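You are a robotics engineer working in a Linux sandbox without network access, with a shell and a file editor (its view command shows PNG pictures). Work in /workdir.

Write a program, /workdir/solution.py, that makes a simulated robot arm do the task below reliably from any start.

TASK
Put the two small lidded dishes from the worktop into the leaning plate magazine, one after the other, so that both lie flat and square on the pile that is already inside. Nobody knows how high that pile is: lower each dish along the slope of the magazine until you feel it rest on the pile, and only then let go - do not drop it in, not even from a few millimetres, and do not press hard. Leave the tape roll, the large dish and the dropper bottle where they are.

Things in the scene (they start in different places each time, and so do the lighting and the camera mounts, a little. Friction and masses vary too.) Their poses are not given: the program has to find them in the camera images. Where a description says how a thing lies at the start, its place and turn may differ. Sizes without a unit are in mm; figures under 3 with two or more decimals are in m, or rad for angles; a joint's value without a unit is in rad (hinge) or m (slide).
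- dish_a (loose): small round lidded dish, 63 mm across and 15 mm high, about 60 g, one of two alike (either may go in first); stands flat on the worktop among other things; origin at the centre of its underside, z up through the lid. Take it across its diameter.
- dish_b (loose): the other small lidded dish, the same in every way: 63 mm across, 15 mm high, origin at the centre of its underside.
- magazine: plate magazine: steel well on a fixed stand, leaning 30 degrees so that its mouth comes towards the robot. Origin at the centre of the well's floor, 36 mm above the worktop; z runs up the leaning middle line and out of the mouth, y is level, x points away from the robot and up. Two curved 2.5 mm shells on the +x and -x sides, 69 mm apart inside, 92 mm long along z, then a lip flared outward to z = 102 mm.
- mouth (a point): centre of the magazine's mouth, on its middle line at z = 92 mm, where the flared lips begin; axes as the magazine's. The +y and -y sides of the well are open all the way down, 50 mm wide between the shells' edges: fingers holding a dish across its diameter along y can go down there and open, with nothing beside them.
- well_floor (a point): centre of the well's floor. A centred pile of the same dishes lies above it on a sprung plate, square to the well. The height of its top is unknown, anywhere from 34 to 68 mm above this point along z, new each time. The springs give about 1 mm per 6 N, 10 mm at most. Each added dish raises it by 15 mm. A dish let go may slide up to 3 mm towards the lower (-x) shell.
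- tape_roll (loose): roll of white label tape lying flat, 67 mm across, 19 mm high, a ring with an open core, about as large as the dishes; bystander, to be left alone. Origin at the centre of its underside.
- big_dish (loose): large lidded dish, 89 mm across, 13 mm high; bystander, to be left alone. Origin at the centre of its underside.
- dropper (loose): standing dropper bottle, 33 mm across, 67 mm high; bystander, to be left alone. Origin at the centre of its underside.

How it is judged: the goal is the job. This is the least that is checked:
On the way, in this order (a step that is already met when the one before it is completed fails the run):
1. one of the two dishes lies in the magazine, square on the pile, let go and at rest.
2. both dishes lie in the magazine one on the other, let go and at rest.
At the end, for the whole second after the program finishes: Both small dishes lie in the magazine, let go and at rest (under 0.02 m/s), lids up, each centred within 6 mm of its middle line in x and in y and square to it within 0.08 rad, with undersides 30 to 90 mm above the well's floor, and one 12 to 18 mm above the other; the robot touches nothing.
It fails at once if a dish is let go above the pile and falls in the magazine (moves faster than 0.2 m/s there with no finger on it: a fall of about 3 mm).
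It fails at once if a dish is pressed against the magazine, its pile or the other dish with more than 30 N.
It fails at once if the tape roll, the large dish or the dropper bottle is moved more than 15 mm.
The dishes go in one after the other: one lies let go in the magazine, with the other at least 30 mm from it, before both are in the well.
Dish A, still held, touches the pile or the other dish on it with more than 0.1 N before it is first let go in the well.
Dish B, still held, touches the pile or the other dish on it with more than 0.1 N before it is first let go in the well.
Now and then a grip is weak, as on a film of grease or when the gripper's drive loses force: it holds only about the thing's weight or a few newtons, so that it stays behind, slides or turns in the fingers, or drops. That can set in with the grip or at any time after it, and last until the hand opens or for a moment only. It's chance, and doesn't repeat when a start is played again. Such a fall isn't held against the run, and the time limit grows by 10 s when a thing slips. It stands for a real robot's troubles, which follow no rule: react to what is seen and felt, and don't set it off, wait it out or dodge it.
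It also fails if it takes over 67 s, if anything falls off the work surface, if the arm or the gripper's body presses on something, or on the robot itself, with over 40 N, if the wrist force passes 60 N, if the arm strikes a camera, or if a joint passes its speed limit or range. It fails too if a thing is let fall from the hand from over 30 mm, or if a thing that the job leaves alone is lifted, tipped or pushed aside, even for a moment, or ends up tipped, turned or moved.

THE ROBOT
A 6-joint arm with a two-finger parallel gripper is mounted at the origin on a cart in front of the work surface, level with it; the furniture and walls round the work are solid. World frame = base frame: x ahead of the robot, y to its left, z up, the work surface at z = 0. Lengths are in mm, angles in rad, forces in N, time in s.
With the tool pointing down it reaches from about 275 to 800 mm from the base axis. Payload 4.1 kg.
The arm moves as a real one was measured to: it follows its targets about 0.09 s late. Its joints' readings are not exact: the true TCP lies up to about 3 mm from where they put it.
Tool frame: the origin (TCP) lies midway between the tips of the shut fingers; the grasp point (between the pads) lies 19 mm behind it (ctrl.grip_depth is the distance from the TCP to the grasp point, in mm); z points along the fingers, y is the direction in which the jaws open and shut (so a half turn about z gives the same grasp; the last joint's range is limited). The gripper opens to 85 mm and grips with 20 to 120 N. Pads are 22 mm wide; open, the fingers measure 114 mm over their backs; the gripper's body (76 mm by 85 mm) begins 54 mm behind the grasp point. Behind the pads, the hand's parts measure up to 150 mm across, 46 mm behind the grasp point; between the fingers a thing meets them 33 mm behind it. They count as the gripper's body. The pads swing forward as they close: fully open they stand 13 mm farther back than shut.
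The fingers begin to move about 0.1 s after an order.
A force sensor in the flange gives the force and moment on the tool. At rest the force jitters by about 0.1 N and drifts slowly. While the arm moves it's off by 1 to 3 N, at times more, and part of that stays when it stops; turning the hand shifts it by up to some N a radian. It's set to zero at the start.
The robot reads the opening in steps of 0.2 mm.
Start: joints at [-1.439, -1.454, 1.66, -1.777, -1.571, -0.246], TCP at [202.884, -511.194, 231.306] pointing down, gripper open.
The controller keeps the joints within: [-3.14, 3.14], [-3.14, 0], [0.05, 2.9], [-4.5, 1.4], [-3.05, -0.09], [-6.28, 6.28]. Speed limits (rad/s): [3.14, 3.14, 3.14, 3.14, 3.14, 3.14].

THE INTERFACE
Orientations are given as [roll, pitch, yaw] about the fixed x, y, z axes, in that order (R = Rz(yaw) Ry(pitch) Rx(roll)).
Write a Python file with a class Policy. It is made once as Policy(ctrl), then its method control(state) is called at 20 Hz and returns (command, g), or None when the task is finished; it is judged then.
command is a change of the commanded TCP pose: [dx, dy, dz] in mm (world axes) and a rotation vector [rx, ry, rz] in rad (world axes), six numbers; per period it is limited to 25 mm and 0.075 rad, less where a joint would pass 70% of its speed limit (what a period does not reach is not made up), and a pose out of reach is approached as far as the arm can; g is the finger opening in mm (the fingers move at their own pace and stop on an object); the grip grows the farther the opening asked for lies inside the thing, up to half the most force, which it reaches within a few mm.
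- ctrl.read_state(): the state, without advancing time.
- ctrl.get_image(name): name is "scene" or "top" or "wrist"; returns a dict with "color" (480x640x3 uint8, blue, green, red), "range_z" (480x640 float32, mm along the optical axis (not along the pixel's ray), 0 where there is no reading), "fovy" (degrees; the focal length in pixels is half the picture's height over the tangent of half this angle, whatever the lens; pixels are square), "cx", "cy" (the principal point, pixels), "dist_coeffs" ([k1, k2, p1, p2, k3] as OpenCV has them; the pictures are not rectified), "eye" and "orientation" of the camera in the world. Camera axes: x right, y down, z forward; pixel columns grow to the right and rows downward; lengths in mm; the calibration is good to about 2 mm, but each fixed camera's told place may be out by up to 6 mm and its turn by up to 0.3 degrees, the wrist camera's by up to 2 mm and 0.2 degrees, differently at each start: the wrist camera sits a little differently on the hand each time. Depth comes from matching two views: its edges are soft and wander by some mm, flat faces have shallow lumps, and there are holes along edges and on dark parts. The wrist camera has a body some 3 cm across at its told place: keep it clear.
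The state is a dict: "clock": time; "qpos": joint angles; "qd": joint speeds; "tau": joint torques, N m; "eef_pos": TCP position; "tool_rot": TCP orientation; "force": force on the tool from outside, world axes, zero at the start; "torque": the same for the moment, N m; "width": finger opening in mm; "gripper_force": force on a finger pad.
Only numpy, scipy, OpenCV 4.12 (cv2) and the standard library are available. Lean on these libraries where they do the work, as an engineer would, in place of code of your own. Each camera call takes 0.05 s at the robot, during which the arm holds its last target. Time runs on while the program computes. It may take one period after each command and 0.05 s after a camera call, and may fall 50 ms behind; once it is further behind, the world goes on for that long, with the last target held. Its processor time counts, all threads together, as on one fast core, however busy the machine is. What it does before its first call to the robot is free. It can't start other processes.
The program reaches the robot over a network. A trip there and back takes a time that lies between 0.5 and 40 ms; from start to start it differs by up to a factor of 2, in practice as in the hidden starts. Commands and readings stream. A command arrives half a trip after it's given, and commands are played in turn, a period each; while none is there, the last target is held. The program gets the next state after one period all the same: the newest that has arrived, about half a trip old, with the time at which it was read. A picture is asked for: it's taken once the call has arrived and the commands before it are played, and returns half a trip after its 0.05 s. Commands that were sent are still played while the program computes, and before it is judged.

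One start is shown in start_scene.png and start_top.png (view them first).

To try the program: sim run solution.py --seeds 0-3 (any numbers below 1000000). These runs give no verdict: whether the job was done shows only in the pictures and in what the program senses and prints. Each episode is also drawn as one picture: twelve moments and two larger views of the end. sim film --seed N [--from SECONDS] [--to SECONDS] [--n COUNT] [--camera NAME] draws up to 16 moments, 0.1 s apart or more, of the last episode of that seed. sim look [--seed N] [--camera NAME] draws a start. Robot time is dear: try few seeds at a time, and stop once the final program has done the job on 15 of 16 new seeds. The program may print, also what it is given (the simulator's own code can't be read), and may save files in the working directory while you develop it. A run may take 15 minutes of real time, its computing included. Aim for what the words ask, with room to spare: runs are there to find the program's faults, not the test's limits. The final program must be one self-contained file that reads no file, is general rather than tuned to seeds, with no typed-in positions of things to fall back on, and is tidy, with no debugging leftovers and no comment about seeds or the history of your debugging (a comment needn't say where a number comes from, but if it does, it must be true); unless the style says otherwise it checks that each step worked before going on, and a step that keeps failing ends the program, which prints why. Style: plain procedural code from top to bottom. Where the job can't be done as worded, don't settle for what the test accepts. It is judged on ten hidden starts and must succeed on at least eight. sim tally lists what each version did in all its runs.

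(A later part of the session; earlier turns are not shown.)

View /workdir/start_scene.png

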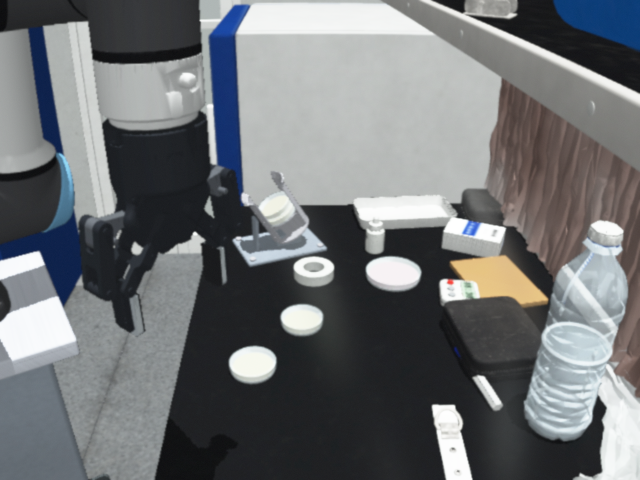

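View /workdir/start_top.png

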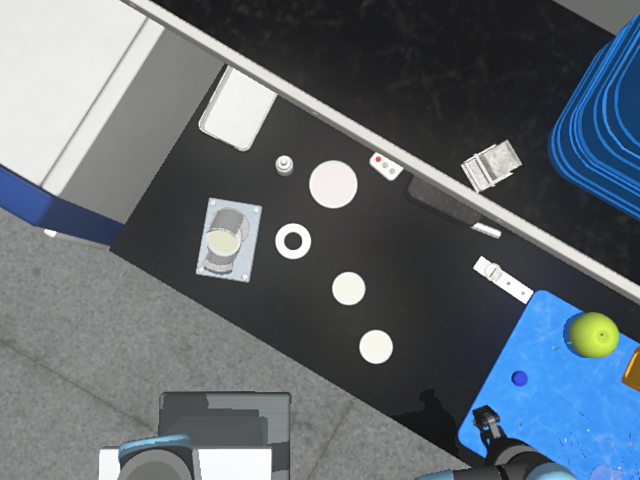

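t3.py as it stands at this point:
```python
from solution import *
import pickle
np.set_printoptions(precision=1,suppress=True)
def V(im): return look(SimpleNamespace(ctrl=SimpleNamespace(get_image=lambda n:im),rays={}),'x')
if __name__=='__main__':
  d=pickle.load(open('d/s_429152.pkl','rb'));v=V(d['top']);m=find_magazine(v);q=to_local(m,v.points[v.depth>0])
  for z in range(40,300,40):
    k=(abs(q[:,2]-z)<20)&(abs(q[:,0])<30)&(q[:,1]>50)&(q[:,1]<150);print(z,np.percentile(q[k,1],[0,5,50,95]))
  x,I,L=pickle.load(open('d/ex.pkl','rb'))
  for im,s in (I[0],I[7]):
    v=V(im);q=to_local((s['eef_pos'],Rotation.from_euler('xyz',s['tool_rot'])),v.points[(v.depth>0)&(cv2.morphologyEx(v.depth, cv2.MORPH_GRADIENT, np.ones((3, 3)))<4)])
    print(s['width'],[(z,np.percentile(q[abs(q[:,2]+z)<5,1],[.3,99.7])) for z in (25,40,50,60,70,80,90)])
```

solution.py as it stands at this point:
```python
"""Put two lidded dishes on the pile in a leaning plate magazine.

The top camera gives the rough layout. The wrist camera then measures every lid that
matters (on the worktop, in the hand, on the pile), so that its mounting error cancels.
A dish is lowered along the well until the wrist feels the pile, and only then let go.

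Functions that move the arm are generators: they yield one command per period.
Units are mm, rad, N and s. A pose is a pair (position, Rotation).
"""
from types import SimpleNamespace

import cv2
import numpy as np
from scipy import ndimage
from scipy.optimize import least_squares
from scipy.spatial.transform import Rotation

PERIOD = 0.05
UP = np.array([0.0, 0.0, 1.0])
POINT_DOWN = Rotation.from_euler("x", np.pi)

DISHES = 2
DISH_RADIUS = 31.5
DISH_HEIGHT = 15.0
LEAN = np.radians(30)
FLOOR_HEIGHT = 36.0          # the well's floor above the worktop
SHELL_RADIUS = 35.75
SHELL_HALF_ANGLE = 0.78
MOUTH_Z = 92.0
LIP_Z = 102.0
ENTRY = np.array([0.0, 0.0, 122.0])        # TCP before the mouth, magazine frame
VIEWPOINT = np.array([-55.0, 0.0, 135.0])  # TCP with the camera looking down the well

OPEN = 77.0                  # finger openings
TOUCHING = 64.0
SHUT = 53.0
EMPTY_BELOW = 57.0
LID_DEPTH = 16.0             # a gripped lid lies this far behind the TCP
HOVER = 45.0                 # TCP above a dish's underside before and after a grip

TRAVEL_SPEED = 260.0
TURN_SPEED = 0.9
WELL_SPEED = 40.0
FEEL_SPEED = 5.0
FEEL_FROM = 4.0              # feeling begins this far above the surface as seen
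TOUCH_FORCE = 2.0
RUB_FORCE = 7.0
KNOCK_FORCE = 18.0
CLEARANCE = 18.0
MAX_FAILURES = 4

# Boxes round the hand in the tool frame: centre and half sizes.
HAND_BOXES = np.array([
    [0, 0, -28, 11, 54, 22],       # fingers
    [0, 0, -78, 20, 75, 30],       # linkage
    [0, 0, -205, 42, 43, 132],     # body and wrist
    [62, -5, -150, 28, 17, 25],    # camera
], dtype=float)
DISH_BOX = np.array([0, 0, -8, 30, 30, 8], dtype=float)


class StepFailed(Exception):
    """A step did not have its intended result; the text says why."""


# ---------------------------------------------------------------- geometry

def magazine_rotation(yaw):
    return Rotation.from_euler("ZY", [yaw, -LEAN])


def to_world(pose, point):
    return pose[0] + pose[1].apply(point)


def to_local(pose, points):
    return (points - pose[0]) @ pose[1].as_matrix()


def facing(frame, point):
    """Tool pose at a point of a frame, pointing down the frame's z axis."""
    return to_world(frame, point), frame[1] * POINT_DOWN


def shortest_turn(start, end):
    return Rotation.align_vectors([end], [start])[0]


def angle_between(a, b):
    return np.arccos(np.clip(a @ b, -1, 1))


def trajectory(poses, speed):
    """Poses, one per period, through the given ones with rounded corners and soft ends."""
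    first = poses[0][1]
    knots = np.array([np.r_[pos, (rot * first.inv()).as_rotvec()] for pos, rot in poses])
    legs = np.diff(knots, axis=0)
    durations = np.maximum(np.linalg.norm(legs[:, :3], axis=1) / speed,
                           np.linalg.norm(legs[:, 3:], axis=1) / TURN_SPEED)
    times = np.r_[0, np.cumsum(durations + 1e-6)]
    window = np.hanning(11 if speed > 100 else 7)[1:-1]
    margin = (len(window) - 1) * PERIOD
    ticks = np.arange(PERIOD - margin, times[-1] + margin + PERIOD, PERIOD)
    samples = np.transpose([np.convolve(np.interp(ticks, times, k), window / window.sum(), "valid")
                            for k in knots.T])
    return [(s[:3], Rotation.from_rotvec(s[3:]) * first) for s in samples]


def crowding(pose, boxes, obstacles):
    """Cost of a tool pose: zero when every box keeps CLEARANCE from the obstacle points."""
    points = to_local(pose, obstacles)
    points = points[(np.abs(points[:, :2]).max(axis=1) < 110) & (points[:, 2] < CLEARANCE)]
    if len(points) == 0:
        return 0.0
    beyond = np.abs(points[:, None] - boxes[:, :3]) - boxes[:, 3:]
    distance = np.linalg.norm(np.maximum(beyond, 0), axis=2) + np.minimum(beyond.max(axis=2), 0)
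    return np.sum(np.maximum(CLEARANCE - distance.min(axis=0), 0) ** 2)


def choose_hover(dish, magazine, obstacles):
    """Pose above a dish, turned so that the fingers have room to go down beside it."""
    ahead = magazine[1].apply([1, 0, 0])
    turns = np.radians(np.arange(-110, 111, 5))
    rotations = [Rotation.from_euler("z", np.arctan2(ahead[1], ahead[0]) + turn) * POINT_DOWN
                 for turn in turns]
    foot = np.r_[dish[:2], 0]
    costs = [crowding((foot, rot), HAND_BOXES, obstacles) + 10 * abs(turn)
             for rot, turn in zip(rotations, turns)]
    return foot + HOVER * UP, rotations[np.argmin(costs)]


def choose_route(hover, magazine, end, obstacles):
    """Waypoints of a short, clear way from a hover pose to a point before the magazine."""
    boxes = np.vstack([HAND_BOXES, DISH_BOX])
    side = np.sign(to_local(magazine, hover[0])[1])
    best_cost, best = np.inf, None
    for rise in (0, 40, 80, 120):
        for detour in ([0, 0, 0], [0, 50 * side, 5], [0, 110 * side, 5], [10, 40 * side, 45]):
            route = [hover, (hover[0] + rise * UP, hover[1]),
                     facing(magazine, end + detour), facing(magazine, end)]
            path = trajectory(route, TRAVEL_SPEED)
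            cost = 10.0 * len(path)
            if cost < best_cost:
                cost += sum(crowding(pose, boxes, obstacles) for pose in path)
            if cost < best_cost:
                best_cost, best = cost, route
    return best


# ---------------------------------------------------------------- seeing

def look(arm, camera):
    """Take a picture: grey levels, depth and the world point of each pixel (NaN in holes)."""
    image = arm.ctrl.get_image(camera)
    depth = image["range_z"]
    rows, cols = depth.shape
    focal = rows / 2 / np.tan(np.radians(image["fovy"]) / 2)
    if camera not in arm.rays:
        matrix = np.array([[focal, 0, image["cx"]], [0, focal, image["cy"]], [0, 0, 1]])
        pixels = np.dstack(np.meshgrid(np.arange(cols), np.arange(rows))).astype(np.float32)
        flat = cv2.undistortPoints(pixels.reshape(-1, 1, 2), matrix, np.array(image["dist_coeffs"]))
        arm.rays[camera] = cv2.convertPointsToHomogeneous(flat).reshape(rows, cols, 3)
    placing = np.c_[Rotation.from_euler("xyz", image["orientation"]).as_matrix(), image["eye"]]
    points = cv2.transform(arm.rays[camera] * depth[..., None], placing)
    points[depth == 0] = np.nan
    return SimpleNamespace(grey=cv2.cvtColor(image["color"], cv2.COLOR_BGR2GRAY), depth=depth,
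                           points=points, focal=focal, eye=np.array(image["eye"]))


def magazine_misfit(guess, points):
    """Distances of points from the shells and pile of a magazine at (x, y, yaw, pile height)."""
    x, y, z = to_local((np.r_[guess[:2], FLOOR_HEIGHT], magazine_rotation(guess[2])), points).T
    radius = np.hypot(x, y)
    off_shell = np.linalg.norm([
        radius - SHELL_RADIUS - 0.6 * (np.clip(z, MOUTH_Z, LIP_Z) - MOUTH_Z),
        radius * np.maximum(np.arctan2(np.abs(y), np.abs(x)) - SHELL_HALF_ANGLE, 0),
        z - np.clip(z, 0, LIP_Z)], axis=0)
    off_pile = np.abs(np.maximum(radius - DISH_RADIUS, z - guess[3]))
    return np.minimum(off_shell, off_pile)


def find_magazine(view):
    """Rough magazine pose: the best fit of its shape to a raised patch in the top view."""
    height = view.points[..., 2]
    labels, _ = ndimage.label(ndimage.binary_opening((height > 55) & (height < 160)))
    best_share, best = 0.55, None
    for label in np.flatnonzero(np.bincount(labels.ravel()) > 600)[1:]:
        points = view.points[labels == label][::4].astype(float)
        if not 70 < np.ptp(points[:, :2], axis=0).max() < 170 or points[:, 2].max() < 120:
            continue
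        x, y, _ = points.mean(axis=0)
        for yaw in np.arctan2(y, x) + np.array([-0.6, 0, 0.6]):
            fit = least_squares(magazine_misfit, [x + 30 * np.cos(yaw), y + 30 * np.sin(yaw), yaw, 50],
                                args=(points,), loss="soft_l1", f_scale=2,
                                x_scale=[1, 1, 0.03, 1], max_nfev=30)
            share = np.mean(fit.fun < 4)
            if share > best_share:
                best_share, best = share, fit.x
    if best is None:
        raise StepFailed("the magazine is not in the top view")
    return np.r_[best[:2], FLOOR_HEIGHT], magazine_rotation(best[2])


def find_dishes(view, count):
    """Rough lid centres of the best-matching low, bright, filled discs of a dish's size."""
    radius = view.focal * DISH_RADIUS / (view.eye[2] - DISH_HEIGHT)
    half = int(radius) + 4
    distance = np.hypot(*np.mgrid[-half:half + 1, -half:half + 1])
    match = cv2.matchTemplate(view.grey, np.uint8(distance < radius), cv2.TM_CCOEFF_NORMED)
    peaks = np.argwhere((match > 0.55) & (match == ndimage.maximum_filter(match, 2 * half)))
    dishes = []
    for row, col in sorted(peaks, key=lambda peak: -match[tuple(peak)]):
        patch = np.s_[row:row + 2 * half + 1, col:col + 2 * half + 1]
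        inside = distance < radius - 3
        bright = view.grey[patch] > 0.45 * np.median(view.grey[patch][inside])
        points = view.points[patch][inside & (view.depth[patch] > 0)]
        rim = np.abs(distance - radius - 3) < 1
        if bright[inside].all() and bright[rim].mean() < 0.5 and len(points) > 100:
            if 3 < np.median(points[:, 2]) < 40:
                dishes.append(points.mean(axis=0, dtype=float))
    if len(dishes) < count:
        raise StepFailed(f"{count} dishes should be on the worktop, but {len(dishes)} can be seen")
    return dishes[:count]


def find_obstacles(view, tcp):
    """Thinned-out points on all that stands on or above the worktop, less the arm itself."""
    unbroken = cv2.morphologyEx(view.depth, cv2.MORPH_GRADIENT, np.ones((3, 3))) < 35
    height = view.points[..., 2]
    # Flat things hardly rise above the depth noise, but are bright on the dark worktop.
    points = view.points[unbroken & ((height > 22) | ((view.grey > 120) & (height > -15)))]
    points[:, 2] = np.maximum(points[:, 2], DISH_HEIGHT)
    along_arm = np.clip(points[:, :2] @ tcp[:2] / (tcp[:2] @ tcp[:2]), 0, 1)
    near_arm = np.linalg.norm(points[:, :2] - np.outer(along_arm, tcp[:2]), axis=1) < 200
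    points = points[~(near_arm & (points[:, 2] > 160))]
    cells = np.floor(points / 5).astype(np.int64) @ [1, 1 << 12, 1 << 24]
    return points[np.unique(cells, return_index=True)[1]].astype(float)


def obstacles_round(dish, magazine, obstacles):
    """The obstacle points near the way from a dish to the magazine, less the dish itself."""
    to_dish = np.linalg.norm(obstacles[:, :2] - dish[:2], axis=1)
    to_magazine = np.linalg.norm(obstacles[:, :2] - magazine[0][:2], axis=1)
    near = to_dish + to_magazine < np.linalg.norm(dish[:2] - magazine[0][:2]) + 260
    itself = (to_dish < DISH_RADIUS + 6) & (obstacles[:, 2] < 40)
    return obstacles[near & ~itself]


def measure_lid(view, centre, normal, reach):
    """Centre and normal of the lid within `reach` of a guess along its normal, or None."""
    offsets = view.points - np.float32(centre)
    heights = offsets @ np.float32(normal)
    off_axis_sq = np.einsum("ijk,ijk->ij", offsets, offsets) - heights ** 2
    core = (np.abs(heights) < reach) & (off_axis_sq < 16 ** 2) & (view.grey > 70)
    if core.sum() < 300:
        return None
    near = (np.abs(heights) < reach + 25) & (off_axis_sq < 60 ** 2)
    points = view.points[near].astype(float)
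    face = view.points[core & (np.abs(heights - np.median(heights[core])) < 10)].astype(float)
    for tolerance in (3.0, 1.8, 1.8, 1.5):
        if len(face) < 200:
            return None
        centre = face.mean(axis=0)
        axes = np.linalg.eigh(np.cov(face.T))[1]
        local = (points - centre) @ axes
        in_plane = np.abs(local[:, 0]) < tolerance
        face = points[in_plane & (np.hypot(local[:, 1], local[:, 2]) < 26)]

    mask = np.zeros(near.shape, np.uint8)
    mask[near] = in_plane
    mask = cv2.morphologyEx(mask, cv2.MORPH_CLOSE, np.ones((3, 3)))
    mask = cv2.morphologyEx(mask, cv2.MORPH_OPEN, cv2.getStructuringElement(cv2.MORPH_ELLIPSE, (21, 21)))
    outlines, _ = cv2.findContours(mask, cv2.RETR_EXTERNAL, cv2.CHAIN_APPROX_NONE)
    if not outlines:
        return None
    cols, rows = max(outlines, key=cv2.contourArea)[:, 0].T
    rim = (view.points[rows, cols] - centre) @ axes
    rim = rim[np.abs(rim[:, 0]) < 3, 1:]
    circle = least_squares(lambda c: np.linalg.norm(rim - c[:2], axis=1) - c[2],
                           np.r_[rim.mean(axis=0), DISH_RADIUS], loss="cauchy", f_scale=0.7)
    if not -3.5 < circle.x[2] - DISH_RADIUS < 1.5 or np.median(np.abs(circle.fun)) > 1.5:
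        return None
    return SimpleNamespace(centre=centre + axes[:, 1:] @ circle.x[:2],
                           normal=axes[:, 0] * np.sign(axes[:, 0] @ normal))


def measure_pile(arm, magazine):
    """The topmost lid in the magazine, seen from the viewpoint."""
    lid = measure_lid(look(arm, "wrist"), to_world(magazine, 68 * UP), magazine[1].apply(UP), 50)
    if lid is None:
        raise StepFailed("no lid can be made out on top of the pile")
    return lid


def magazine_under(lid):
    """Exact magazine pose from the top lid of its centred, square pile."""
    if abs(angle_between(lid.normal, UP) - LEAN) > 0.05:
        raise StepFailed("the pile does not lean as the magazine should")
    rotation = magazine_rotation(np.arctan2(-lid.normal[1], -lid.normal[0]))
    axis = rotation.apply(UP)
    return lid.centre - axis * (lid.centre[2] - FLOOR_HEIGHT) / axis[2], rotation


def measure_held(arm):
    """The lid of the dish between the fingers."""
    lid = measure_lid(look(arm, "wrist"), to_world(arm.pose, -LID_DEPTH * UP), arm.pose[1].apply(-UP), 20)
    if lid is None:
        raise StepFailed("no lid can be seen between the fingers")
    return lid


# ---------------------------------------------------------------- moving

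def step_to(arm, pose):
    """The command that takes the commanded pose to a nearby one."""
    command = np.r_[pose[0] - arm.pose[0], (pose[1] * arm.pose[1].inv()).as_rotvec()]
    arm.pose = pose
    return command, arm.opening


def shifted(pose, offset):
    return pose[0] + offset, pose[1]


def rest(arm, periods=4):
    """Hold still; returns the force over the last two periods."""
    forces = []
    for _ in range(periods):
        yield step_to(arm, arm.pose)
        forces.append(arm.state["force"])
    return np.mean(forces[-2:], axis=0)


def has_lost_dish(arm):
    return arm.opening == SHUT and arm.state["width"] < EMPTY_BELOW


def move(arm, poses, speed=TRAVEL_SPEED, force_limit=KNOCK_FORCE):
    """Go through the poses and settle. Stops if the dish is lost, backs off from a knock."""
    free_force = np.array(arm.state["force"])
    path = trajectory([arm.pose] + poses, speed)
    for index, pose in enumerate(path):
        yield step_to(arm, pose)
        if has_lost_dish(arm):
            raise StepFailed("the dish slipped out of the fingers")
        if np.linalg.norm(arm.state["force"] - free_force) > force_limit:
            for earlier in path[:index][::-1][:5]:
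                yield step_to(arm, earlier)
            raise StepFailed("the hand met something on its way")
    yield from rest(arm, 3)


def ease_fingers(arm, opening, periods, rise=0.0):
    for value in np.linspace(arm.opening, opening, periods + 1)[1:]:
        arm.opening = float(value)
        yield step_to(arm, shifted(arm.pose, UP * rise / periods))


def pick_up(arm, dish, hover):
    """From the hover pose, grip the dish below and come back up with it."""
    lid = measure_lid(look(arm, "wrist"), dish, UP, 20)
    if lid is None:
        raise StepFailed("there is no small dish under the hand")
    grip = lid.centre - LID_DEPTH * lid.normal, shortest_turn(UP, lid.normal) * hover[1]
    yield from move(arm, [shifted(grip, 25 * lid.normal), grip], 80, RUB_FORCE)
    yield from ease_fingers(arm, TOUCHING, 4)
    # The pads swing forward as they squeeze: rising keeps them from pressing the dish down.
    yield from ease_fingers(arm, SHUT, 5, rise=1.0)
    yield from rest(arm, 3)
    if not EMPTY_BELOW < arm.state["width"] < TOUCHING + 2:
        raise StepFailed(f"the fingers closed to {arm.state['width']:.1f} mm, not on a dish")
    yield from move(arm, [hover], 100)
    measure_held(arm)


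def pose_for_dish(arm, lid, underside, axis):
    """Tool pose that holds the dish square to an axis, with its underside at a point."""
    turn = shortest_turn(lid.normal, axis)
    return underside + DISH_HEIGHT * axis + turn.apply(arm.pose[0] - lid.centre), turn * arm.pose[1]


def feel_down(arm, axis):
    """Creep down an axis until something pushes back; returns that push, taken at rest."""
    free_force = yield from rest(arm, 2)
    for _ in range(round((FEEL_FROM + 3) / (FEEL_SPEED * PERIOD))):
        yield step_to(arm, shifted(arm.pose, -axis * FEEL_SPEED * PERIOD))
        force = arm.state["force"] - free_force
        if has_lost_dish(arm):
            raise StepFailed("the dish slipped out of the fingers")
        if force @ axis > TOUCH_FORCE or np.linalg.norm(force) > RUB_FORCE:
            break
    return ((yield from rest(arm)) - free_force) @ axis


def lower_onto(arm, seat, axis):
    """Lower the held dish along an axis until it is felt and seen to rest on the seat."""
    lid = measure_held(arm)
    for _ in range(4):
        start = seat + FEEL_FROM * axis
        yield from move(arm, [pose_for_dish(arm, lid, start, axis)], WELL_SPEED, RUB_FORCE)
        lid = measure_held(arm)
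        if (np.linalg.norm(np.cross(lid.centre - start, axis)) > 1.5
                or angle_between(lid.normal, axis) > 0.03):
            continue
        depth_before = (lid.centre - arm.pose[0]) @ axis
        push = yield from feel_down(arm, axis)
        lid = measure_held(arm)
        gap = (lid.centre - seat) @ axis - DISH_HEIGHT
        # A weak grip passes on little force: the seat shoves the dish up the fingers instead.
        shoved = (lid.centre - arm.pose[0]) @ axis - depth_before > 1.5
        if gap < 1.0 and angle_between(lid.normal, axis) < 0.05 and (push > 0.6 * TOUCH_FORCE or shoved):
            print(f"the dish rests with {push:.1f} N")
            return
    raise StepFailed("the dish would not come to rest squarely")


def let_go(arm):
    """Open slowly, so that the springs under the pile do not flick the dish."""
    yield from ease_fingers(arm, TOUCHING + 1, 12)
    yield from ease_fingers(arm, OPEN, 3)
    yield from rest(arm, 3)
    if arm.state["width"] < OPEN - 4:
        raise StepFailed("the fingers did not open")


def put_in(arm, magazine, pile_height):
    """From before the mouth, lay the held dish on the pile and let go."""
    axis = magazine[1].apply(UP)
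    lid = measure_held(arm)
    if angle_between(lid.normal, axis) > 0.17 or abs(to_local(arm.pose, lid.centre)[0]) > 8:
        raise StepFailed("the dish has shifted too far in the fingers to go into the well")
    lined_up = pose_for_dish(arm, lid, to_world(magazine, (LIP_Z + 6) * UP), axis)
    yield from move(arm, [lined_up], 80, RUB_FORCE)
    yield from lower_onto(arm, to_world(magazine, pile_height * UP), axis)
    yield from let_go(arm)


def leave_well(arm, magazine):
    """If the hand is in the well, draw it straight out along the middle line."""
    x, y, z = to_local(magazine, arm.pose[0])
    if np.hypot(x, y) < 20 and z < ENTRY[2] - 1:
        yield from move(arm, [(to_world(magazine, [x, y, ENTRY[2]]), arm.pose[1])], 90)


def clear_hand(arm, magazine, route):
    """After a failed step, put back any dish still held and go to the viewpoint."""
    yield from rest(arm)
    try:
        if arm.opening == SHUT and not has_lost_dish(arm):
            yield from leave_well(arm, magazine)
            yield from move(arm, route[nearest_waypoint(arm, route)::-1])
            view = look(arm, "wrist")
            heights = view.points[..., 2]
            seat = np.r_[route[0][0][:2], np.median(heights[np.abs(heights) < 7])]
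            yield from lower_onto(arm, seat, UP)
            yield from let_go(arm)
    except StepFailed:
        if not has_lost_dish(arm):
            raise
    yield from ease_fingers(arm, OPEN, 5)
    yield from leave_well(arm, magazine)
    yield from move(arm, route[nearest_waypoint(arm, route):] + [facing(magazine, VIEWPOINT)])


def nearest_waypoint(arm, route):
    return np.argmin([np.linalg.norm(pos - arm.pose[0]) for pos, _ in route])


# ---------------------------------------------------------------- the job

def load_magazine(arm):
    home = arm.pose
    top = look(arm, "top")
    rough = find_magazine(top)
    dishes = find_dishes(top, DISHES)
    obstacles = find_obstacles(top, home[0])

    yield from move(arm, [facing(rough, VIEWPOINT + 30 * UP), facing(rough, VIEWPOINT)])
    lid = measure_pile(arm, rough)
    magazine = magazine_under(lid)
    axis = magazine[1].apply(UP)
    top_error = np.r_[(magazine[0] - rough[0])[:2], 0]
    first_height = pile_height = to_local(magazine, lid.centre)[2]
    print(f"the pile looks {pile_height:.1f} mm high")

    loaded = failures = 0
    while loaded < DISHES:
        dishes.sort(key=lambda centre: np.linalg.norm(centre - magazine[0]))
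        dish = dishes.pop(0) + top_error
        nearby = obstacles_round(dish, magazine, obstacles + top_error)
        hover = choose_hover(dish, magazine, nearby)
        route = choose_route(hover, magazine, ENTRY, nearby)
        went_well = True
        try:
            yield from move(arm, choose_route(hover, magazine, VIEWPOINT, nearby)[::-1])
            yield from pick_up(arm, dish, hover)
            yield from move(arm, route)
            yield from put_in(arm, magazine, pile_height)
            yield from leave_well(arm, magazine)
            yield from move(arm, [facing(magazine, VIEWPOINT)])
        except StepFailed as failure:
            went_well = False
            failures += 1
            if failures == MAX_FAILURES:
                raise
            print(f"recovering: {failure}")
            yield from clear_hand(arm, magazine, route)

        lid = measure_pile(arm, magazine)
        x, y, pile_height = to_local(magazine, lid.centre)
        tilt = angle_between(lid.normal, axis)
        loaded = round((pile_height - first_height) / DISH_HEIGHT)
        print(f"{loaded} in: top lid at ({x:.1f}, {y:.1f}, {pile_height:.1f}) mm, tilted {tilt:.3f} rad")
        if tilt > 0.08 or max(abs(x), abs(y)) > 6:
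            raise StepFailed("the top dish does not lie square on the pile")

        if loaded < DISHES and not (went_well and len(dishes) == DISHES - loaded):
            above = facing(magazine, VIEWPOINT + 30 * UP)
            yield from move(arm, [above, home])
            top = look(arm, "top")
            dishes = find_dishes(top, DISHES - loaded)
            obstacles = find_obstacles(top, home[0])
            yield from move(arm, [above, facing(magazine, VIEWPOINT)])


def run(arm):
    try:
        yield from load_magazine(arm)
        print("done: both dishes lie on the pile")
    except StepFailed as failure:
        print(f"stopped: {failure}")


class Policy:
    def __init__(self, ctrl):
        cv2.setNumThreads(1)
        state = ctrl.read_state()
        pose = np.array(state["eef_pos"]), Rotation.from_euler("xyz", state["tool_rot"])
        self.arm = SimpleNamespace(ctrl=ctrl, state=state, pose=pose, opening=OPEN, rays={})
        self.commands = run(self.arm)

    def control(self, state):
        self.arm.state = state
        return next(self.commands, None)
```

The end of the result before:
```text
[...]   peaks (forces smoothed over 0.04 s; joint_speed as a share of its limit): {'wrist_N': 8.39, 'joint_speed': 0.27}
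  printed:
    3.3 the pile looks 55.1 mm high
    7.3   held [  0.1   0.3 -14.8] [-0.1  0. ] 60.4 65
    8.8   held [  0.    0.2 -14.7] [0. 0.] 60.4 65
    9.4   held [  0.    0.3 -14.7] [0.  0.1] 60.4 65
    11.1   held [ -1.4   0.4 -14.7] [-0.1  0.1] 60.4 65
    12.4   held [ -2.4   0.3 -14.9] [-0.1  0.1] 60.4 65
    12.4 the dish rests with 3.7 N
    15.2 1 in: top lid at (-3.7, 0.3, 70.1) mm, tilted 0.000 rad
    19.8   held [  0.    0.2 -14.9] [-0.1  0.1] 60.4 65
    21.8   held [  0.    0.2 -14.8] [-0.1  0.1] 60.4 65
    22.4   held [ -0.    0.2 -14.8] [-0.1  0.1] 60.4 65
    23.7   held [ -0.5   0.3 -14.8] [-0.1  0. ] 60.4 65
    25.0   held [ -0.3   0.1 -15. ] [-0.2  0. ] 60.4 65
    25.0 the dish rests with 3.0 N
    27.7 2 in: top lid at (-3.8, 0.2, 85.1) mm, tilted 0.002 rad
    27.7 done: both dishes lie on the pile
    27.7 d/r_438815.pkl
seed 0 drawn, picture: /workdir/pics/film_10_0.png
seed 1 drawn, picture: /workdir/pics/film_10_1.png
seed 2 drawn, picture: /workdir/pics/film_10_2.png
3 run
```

```bash
cd /workdir; cat > t4.py <<'E'
from t3 import *
I,L=pickle.load(open('d/r_452543.pkl','rb'));T=[]
for k in (4,6,7,8):
    n,im,s=I[k];v=V(im);pose=(s['eef_pos'],Rotation.from_euler('xyz',s['tool_rot']));q=to_local(pose,v.points)
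    h=cv2.applyColorMap(np.uint8(np.clip(np.nan_to_num(-q[...,2]-15,nan=-99)*25+128,0,255)),cv2.COLORMAP_TURBO)
    T.append(cv2.resize(np.vstack([im['color'][200:430,210:450],h[200:430,210:450]]),None,fx=2,fy=2,interpolation=0))
cv2.imwrite('a.png',np.hstack(T))
for l in L:
    if 11.0<l['clock']<13.6: print(round(l['clock'],2),pose[1].inv().apply(l['cmd']-pose[0]),pose[1].inv().apply(l['force']),round(l['g'],1),l['width'],round(l['gripper_force'],1))
E
python3 t4.py
```

View /workdir/a.png

View /workdir/pics/film_10_1.png

```text
11.04 [-0.1  0.  -4.2] [-0.  -4.3 -0.8] 53.0 60.35 64.7
11.09 [-0.1  0.  -4.2] [-0.  -4.4 -0.8] 53.0 60.35 64.7
11.14 [-0.1  0.  -4.2] [ 0.  -4.6 -0.6] 53.0 60.35 64.7
11.19 [-0.1  0.  -4.2] [-0.  -4.6 -0.8] 53.0 60.35 64.7
11.29 [-0.1  0.  -4.2] [ 0.3 -4.3 -0.6] 53.0 60.35 64.7
11.34 [-0.1  0.  -3.9] [-0.3 -4.3 -0.6] 53.0 60.35 64.7
11.39 [-0.1  0.  -3.7] [ 0.2 -4.5 -0.6] 53.0 60.35 64.7
11.44 [-0.1  0.  -3.4] [ 0.1 -4.  -0.7] 53.0 60.35 64.7
11.49 [-0.1  0.  -3.2] [ 0.1 -4.2 -0.6] 53.0 60.35 64.7
11.54 [-0.1  0.  -2.9] [-0.1 -4.3 -0.9] 53.0 60.35 64.7
11.59 [-0.1  0.  -2.7] [-0.  -4.1 -0.9] 53.0 60.35 64.7
11.64 [-0.1  0.  -2.4] [ 0.2 -4.1 -0.7] 53.0 60.35 64.7
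11.69 [-0.1  0.  -2.2] [-0.2 -4.  -0.6] 53.0 60.35 64.7
11.74 [-0.1  0.  -1.9] [ 0.2 -4.1 -0.6] 53.0 60.35 64.7
11.79 [-0.1  0.  -1.7] [-0.3 -4.  -0.6] 53.0 60.35 64.7
11.84 [-0.1  0.  -1.4] [-0.2 -3.4 -1. ] 53.0 60.35 64.7
11.89 [-0.1  0.  -1.2] [ 0.1 -3.8 -0.6] 53.0 60.35 64.7
11.94 [-0.1  0.  -0.9] [-0.1 -3.5 -0.8] 53.0 60.35 64.7
11.99 [-0.1  0.  -0.7] [ 0.3 -3.4 -0.7] 53.0 60.35 64.7
12.04 [-0.1  0.  -0.4] [ 0.3 -3.5 -0.7] 53.0 60.35 64.7
12.09 [-0.   0.  -0.2] [ 0.2 -3.5 -0.9] 53.0 60.35 64.7
12.14 [-0.   0.   0.1] [-0.2 -3.6 -0.9] 53.0 60.35 64.7
12.19 [-0.   0.   0.1] [-0.5 -4.  -3.4] 53.0 60.35 64.8
12.24 [-0.   0.   0.1] [-0.5 -3.8 -4.6] 53.0 60.35 64.8
12.29 [-0.   0.   0.1] [-0.4 -4.  -4.8] 53.0 60.35 64.9
12.34 [-0.   0.   0.1] [-0.7 -3.7 -4.6] 53.0 60.35 64.9
12.39 [-0.   0.   0.1] [-0.5 -3.8 -4.5] 54.0 60.35 64.9
12.49 [-0.   0.   0.1] [-0.4 -4.1 -4.9] 55.0 60.35 64.9
12.54 [-0.   0.   0.1] [-0.7 -4.  -4.7] 56.0 60.35 64.9
12.59 [-0.   0.   0.1] [-0.5 -4.4 -4.8] 57.0 60.35 64.9
12.64 [-0.   0.   0.1] [-0.7 -3.9 -4.9] 58.0 60.35 64.9
12.69 [-0.   0.   0.1] [-0.5 -4.2 -5.1] 59.0 60.35 64.9
12.74 [-0.   0.   0.1] [-0.5 -3.9 -4.9] 60.0 60.35 64.9
12.79 [-0.   0.   0.1] [-0.5 -4.2 -4.9] 61.0 60.35 64.9
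12.84 [-0.   0.   0.1] [-0.5 -4.2 -4.6] 62.0 60.35 64.9
12.89 [-0.   0.   0.1] [-0.5 -3.9 -4.6] 63.0 60.35 64.9
12.94 [-0.   0.   0.1] [-0.  -3.8 -3.4] 64.0 61.2 42.7
12.99 [-0.   0.   0.1] [ 0.3 -3.6 -1.2] 65.0 62.05000000000001 18.6
13.04 [-0.   0.   0.1] [ 0.2 -3.5 -1.4] 69.0 62.90000000000001 0.2
13.09 [-0.   0.   0.1] [ 0.5 -3.8 -1.6] 73.0 63.92 0.0
13.14 [-0.   0.   0.1] [ 0.5 -3.5 -2. ] 77.0 64.94 0.0
13.19 [-0.   0.   0.1] [ 0.2 -3.5 -1.6] 77.0 68.68 0.0
13.24 [-0.   0.   0.1] [ 0.5 -3.3 -2. ] 77.0 72.76 0.0
13.29 [-0.   0.   0.1] [ 0.3 -3.6 -2. ] 77.0 76.67 0.0
13.34 [-0.1  0.  -0.3] [ 0.4 -3.9 -2. ] 77.0 77.01 0.0
13.39 [-0.1  0.  -1.8] [ 0.3 -3.7 -1.7] 77.0 77.01 0.0
13.44 [-0.1  0.  -4.8] [ 0.2 -3.5 -1.3] 77.0 77.01 0.0
13.49 [-0.1  0.  -8.9] [ 0.3 -3.9 -1.3] 77.0 77.01 0.0
13.54 [ -0.1   0.  -13.4] [ 0.3 -4.1 -0.9] 77.0 77.01 0.0
13.59 [ -0.1   0.  -17.9] [ 0.1 -3.2 -0.6] 77.0 77.01 0.0
```

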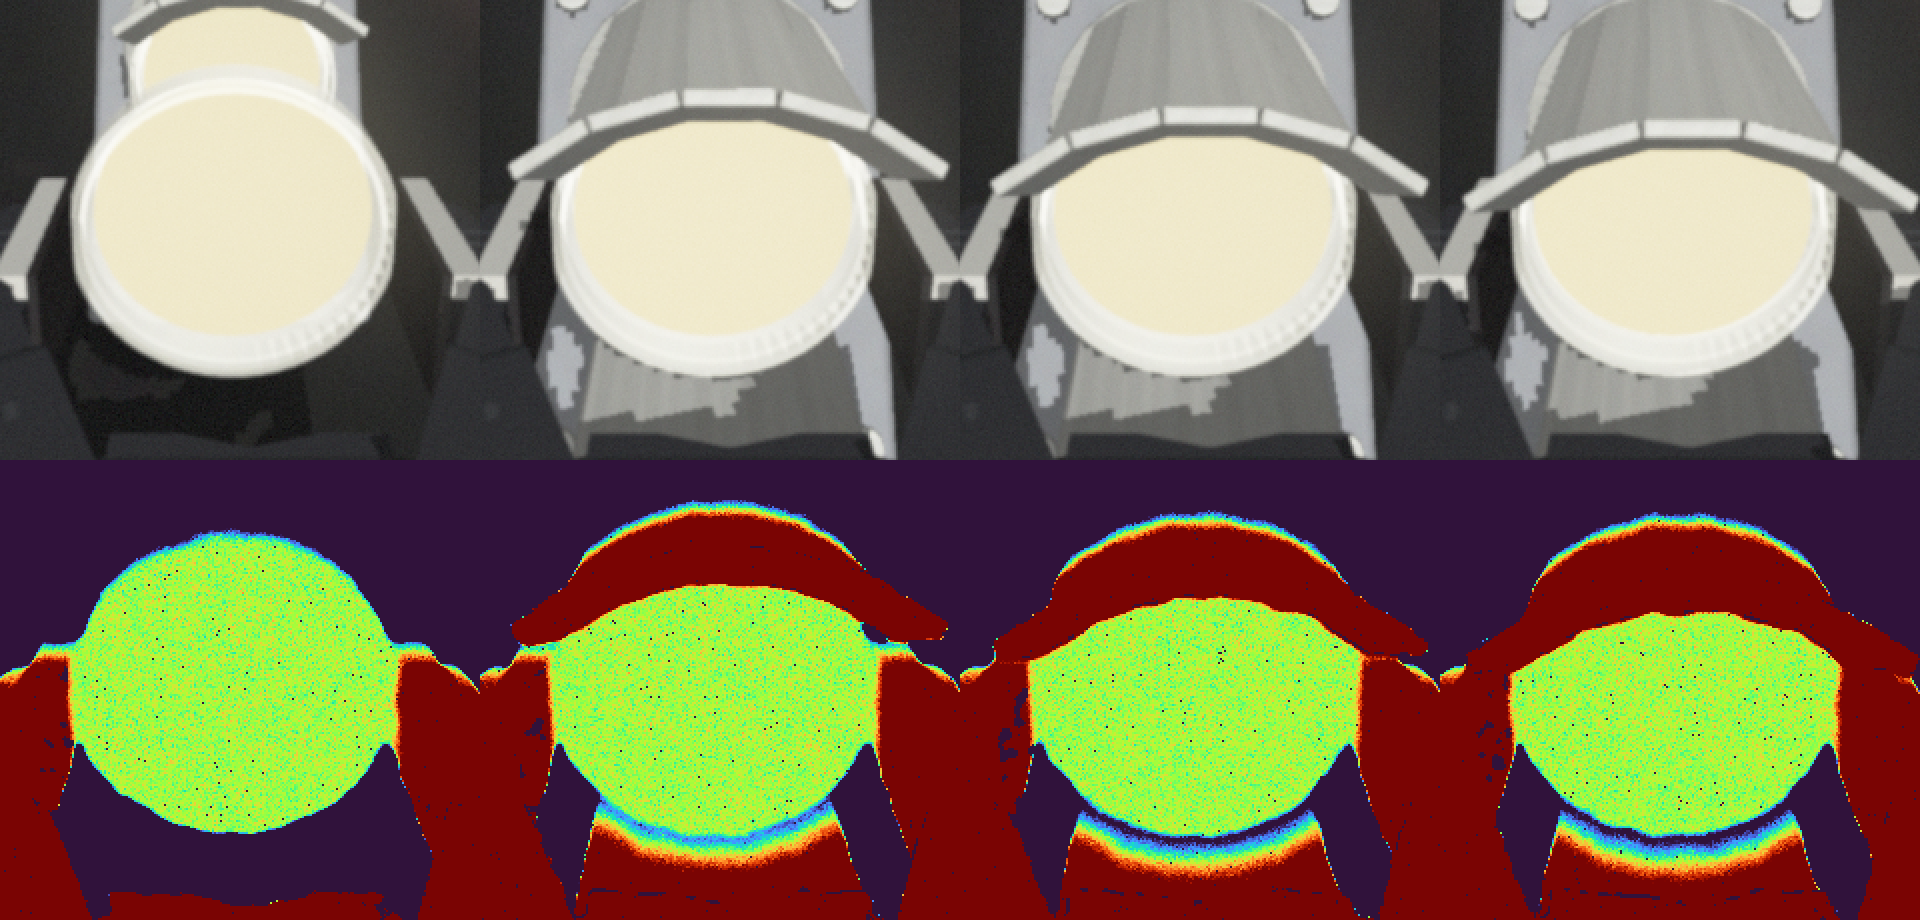

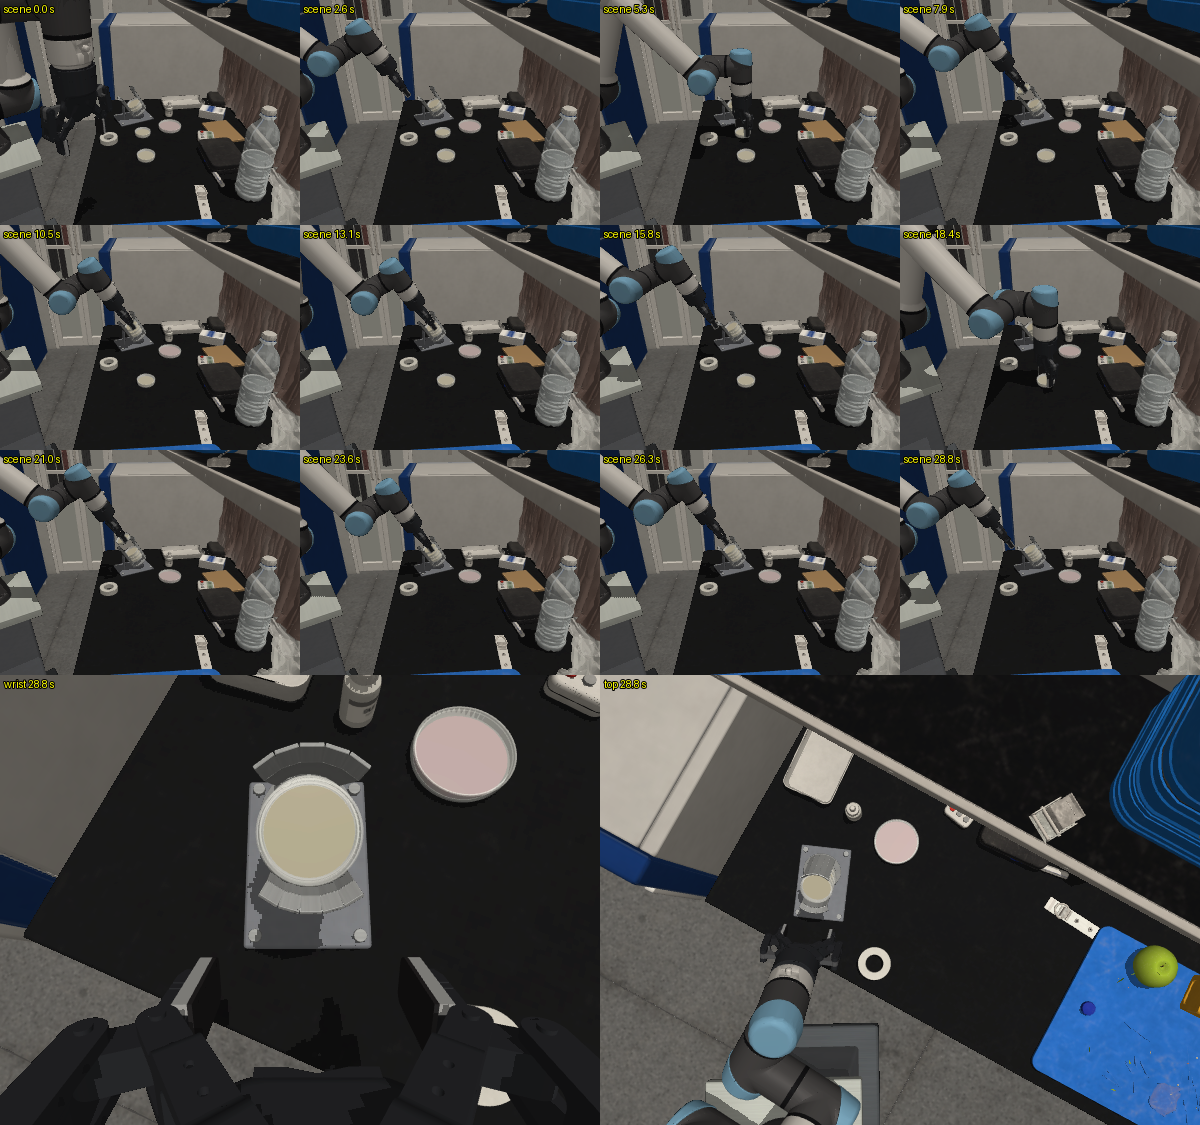

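```bash
cd /workdir; cat > p.py <<'E'
s=open('solution.py').read()
def r(a,b):
    global s
    assert s.count(a)==1,(a,s.count(a));s=s.replace(a,b)
r('''    rim = rim[np.abs(rim[:, 0]) < 3, 1:]
''','''    # Where something nearer the camera cuts the outline off, it is not the lid's edge.
    nearest = cv2.erode(np.where(view.depth > 0, view.depth, view.depth.max()), np.ones((11, 11)))
    rim = rim[(np.abs(rim[:, 0]) < 3) & ((view.depth - nearest)[rows, cols] < 15), 1:]
    if len(rim) < 60:
        return None
''')
r('''    circle = least_squares(lambda c: np.linalg.norm(rim - c[:2], axis=1) - c[2],
                           np.r_[rim.mean(axis=0), DISH_RADIUS], loss="cauchy", f_scale=0.7)
    if not -3.5 < circle.x[2] - DISH_RADIUS < 1.5 or np.median(np.abs(circle.fun)) > 1.5:
''','''    circle = least_squares(lambda middle: np.linalg.norm(rim - middle, axis=1) - LID_FACE_RADIUS,
                           np.zeros(2), loss="cauchy", f_scale=1.0)
    if np.median(np.abs(circle.fun)) > 1.8:
''')
r("circle.x[:2],","circle.x,")
r("DISH_HEIGHT = 15.0\n","DISH_HEIGHT = 15.0\nLID_FACE_RADIUS = 30.5       # soft depth edges take a little off the lid\n")
r('''
OPEN = 77.0                  # finger openings
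''','''SEAT_X = -1.2                # a dish is set down a little downhill, so that it slides less

OPEN = 77.0                  # finger openings
AJAR = 69.0                  # frees a dish but keeps the hand narrow
''')
r("LID_DEPTH = 16.0             # a gripped lid lies this far behind the TCP","LID_DEPTH = 17.0             # the lid lies this far behind the TCP when the fingers close")
r('''def choose_hover(''','''def choose_viewpoint(magazine, obstacles):
    """The viewpoint, moved sideways if the hand would be close to something there."""
    options = [VIEWPOINT + [0, aside, 0] for aside in range(-40, 41, 10)]
    return min(options, key=lambda point: abs(point[1])
               + crowding(facing(magazine, point), HAND_BOXES, obstacles))


def choose_hover(''')
r('''    yield from move(arm, [shifted(grip, 25''','''    arm.opening = OPEN
    yield from move(arm, [shifted(grip, 25''')
r('''100)
    measure_held(arm)
''','''100)
    lid = measure_held(arm)
    slide = to_local(arm.pose, lid.centre) + LID_DEPTH * UP
    if np.linalg.norm(slide) > 5 or angle_between(lid.normal, UP) > 0.07:
        raise StepFailed("the dish slid in the fingers as it was lifted")
''')
r('''    yield from ease_fingers(arm, OPEN, 3)
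    yield from rest(arm, 3)
    if arm.state["width"] < OPEN - 4:''','''    yield from ease_fingers(arm, AJAR, 2)
    yield from rest(arm)
    if arm.state["width"] < AJAR - 3:''')
r("to_world(magazine, pile_height * UP)","to_world(magazine, [SEAT_X, 0, pile_height])")
r("def clear_hand(arm, magazine, route):","def clear_hand(arm, magazine, route, viewpoint):")
r("ease_fingers(arm, OPEN, 5)","ease_fingers(arm, AJAR, 5)")
r("route):] + [facing(magazine, VIEWPOINT)])","route):] + [facing(magazine, viewpoint)])")
i=s.index('def load_magazine');s=s[:i]+s[i:].replace('VIEWPOINT','viewpoint')
r('''home[0])

    yield''','''home[0])
    viewpoint = choose_viewpoint(rough, obstacles)

    yield''')
r("yield from clear_hand(arm, magazine, route)","yield from clear_hand(arm, magazine, route, viewpoint)")
r("opening=OPEN","opening=AJAR")
open('solution.py','w').write(s)
E
python3 p.py; cat > t5.py <<'E'
from t3 import *
import glob,sys
for f in sys.argv[1:]:
  I,L=pickle.load(open(f,'rb'));print(f);m=None
  for n,im,s in I:
    if n=='top': r=find_magazine(V(im));continue
    pose=(s['eef_pos'],Rotation.from_euler('xyz',s['tool_rot']));arm=SimpleNamespace(ctrl=SimpleNamespace(get_image=lambda n:im),rays={},pose=pose)
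    try:
      if s['width']<64: print(' held',to_local(pose,measure_held(arm).centre))
      elif pose[0][2]>100:
        l=measure_pile(arm,m or r);m=m or magazine_under(l);print('pile',to_local(m,l.centre),l.centre)
    except StepFailed as e: print(e)
E
python3 t5.py d/r_*;  cat solution.py tail.py > dbg.py; sim run dbg.py --seeds 3-7
```

```text
d/r_438815.pkl
pile [ 0.   0.  55.1] [566.4  -2.7  83.7]
 held [  0.1   0.3 -14.8]
 held [  0.1   0.3 -14.8]
 held [  0.1   0.2 -14.8]
 held [ -0.9   0.3 -14.8]
 held [ -1.2   0.1 -14.8]
pile [-3.3  0.3 70.1] [558.3   3.7  95. ]
 held [ -0.    0.2 -14.8]
 held [  0.1   0.2 -14.9]
 held [  0.1   0.2 -14.9]
 held [ -0.3   0.2 -14.9]
 held [ -0.5   0.2 -14.9]
pile [-3.7  0.2 85.1] [552.    8.3 107.8]
d/r_452543.pkl
pile [-0.  -0.  45.8] [552.9 -83.9  75.6]
 held [  0.4  -1.5 -15. ]
 held [  0.5  -1.5 -15. ]
 held [  0.3  -1.5 -15. ]
 held [ -0.9  -1.4 -15.1]
 held [ -0.4  -1.3 -15.1]
 held [ -0.5  -1.4 -15.1]
pile [-3.8 -0.2 61. ] [542.1 -82.7  86.9]
 held [  0.2  -1.3 -15. ]
 held [  0.3  -1.5 -15. ]
 held [  0.3  -1.5 -15. ]
 held [ -0.6  -1.4 -15. ]
 held [ -0.9  -1.4 -15. ]
pile [-3.9 -0.2 76. ] [534.6 -81.8  99.9]
d/r_452767.pkl
pile [ 0.   0.  62.6] [524.7 -10.3  90.2]
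 held [ 0.1  0.6 -9.8]
 held [ 0.1  0.5 -9.9]
 held [ 0.2  0.5 -9.8]
 held [-0.8  0.5 -9.8]
 held [-0.8  0.7 -9.9]
pile [-3.3  0.6 77.6] [517.   -3.3 101.6]
 held [  0.1   0.5 -14.9]
 held [  0.1   0.6 -15. ]
 held [  0.2   0.5 -15. ]
 held [ -0.1   0.5 -15. ]
 held [ -0.2   0.5 -15. ]
pile [-3.6  0.6 92.6] [511.    1.6 114.4]
seed 3: ran (32.78 s, 0.22 s of it while the program computed)
  peaks (forces smoothed over 0.04 s; joint_speed as a share of its limit): {'wrist_N': 5.97, 'joint_speed': 0.25}
  printed:
    3.1 the pile looks 40.5 mm high
    7.5   held [  0.5   0.  -15.8] [-0. -0.] 60.4 65
    9.4   held [  0.3  -0.  -15.8] [-0.  -0.1] 60.4 65
    10.0   held [  0.4   0.  -15.8] [ 0.  -0.1] 60.4 65
    12.0   held [ -2.2   0.2 -15.8] [-0.1 -0.1] 60.4 65
    12.5   held [ -0.6  -0.  -15.8] [-0.1 -0.1] 60.4 65
    13.0   held [ -1.3   0.1 -15.8] [-0.1 -0.1] 60.4 65
    14.3   held [ -1.2  -0.1 -16. ] [-0.2 -0.1] 60.4 65
    14.3 the dish rests with 4.0 N
    17.4 1 in: top lid at (-3.4, 0.5, 55.4) mm, tilted 0.004 rad
    22.2   held [  0.3  -0.1 -15.8] [-0.2 -0.1] 60.4 65
    24.4   held [  0.3  -0.  -15.8] [-0.1 -0.1] 60.4 65
    25.0   held [  0.3   0.1 -15.8] [-0.1 -0.1] 60.4 65
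    26.7   held [ -2.1   0.1 -15.8] [-0.1 -0. ] 60.4 65
    27.2   held [ -0.7   0.  -15.8] [-0.2 -0.1] 60.4 65
    28.5   held [ -0.6   0.2 -16. ] [-0.2 -0.1] 60.4 65
    28.5 the dish rests with 3.8 N
    31.4 2 in: top lid at (-3.7, 0.3, 70.3) mm, tilted 0.003 rad
    31.4 done: both dishes lie on the pile
    31.4 d/r_454065.pkl
seed 4: ran (31.11 s, 0.2 s of it while the program computed)
  peaks (forces smoothed over 0.04 s; joint_speed as a share of its limit): {'wrist_N': 6.72, 'joint_speed': 0.3}
  printed:
    3.2 the pile looks 54.0 mm high
    7.8   held [  0.3  -0.1 -16.1] [-0.1 -0. ] 60.7 65
    9.5   held [  0.1  -0.1 -16.1] [-0.1 -0.1] 60.7 65
    10.1   held [  0.  -0. -16.] [-0.1 -0. ] 60.7 65
    11.7   held [ -2.4   0.1 -16. ] [-0.1 -0. ] 60.7 65
    12.2   held [ -1.1  -0.1 -16.1] [-0.1 -0. ] 60.7 65
    13.5   held [ -0.8  -0.1 -16.2] [-0.2  0. ] 60.7 65
    13.5 the dish rests with 5.3 N
    16.4 1 in: top lid at (-3.3, 0.4, 69.1) mm, tilted 0.001 rad
    21.4   held [  0.3  -0.1 -16.1] [-0.1  0.1] 60.7 65
    23.8   held [  0.1  -0.1 -16.1] [-0.2  0. ] 60.7 65
    24.4   held [  0.2   0.1 -16.1] [-0.1 -0. ] 60.7 65
    25.8   held [ -0.2  -0.1 -16.1] [-0.2 -0. ] 60.7 65
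    27.0   held [ -0.   -0.1 -16.3] [-0.1 -0. ] 60.7 65
    27.0 the dish rests with 3.8 N
    29.8 2 in: top lid at (-3.5, 0.8, 84.2) mm, tilted 0.000 rad
    29.8 done: both dishes lie on the pile
    29.8 d/r_454733.pkl
seed 5: ran (34.68 s, 1.05 s of it while the program computed)
  peaks (forces smoothed over 0.04 s; joint_speed as a share of its limit): {'wrist_N': 7.24, 'joint_speed': 0.24}
  printed:
    3.3 the pile looks 36.9 mm high
    8.0   held [  0.2   0.4 -16.6] [ 0.1 -0. ] 62.4 11
    9.8   held [  0.    0.5 -16.6] [ 0.1 -0. ] 62.4 11
    10.4   held [  0.1   0.5 -16.5] [ 0.1 -0. ] 62.4 11
    12.6   held [ -2.8   0.5 -16.6] [ 0.1 -0. ] 62.4 11
    13.1   held [ -1.    0.5 -16.6] [-0.1 -0. ] 62.4 11
    13.5   held [ -1.3   0.6 -16.6] [-0. -0.] 62.4 11
    14.8   held [ -1.3   0.5 -17.1] [-0.2 -0.1] 62.4 11
    14.8 the dish rests with 2.3 N
    17.9 1 in: top lid at (-3.7, 0.5, 52.0) mm, tilted 0.003 rad
    23.3   held [  0.3   0.5 -16.1] [ 0.1 -0.1] 60.5 65
    25.9   held [  0.2   0.4 -16. ] [ 0.1 -0.1] 60.5 65
    26.5   held [  0.2   0.4 -16. ] [ 0.  -0.1] 60.5 65
    28.2   held [ -2.7   0.5 -16. ] [ 0.  -0.1] 60.5 65
    28.7   held [ -0.7   0.5 -16. ] [ 0.  -0.1] 60.5 65
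    29.2   held [ -1.    0.4 -16. ] [ 0.  -0.1] 60.5 65
    30.4   held [ -0.9   0.4 -16.2] [-0.1 -0.1] 60.5 65
    30.4 the dish rests with 3.5 N
    33.3 2 in: top lid at (-3.8, 0.4, 67.0) mm, tilted 0.002 rad
    33.3 done: both dishes lie on the pile
    33.3 d/r_429152.pkl
seed 6: ran (27.99 s, 0.2 s of it while the program computed)
  peaks (forces smoothed over 0.04 s; joint_speed as a share of its limit): {'wrist_N': 7.33, 'joint_speed': 0.26}
  printed:
    3.2 the pile looks 70.9 mm high
    7.3   held [  0.2   0.5 -15.8] [-0.1  0. ] 60.4 65
    8.9   held [  0.2   0.5 -15.8] [-0.1 -0.1] 60.4 65
    9.5   held [  0.1   0.5 -15.8] [-0.2 -0. ] 60.4 65
    10.8   held [ -0.4   0.6 -15.8] [-0.1 -0. ] 60.4 65
    12.1   held [ -0.2   0.4 -15.9] [-0.2  0. ] 60.4 65
    12.1 the dish rests with 3.5 N
    14.8 1 in: top lid at (-3.5, 0.6, 85.8) mm, tilted 0.001 rad
    19.2   held [  0.1   0.5 -15.8] [-0. -0.] 60.4 65
    21.2   held [  0.1   0.4 -15.7] [-0.1 -0.1] 60.2 65
    21.8   held [  0.    0.5 -15.7] [-0. -0.] 60.2 65
    22.7   held [ -0.2   0.5 -15.7] [-0.  -0.1] 60.2 65
    24.0   held [ -0.1   0.5 -15.9] [ 0.  -0.1] 60.4 65
    24.0 the dish rests with 3.4 N
    26.6 2 in: top lid at (-3.3, 0.6, 100.8) mm, tilted 0.000 rad
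    26.6 done: both dishes lie on the pile
    26.6 d/r_436932.pkl
seed 7: ran (34.07 s, 1.12 s of it while the program computed)
  peaks (forces smoothed over 0.04 s; joint_speed as a share of its limit): {'wrist_N': 7.82, 'joint_speed': 0.25}
  printed:
    3.3 the pile looks 45.6 mm high
    8.3   held [  0.3  -0.7 -16.6] [-0.  0.] 62.4 11
    10.1   held [  0.2  -0.6 -16.6] [ 0. -0.] 62.4 11
    10.7   held [  0.1  -0.6 -16.5] [-0. -0.] 62.4 11
    12.6   held [ -2.5  -0.3 -16.5] [-0.1 -0. ] 62.4 11
    13.1   held [ -0.8  -0.5 -16.6] [-0.1 -0. ] 62.4 11
    13.6   held [ -2.3  -0.8 -16.6] [-0.1 -0.1] 62.4 11
    14.0   held [ -0.9  -0.6 -16.6] [-0.1 -0. ] 62.4 11
    15.8   held [ -1.   -0.5 -19.7] [-0.1 -0. ] 62.4 11
    15.8 the dish rests with 1.8 N
    18.8 1 in: top lid at (-3.3, 0.3, 60.6) mm, tilted 0.003 rad
    23.9   held [  0.3  -0.6 -16. ] [ 0. -0.] 60.5 65
    26.1   held [  0.3  -0.6 -15.9] [0.1 0. ] 60.5 65
    26.7   held [  0.2  -0.6 -15.9] [ 0.1 -0. ] 60.5 65
    28.2   held [ -1.9  -0.6 -15.9] [ 0.  -0.1] 60.5 65
    28.7   held [ -0.7  -0.7 -15.9] [ 0.1 -0. ] 60.5 65
    29.9   held [ -0.7  -0.6 -16.1] [-0. -0.] 60.5 65
    29.9 the dish rests with 3.5 N
    32.7 2 in: top lid at (-3.4, 0.4, 75.6) mm, tilted 0.002 rad
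    32.7 done: both dishes lie on the pile
    32.7 d/r_453863.pkl
seed 3 drawn, picture: /workdir/pics/film_15_3.png
seed 4 drawn, picture: /workdir/pics/film_15_4.png
seed 5 drawn, picture: /workdir/pics/film_15_5.png
seed 6 drawn, picture: /workdir/pics/film_15_6.png
seed 7 drawn, picture: /workdir/pics/film_15_7.png
5 run
```

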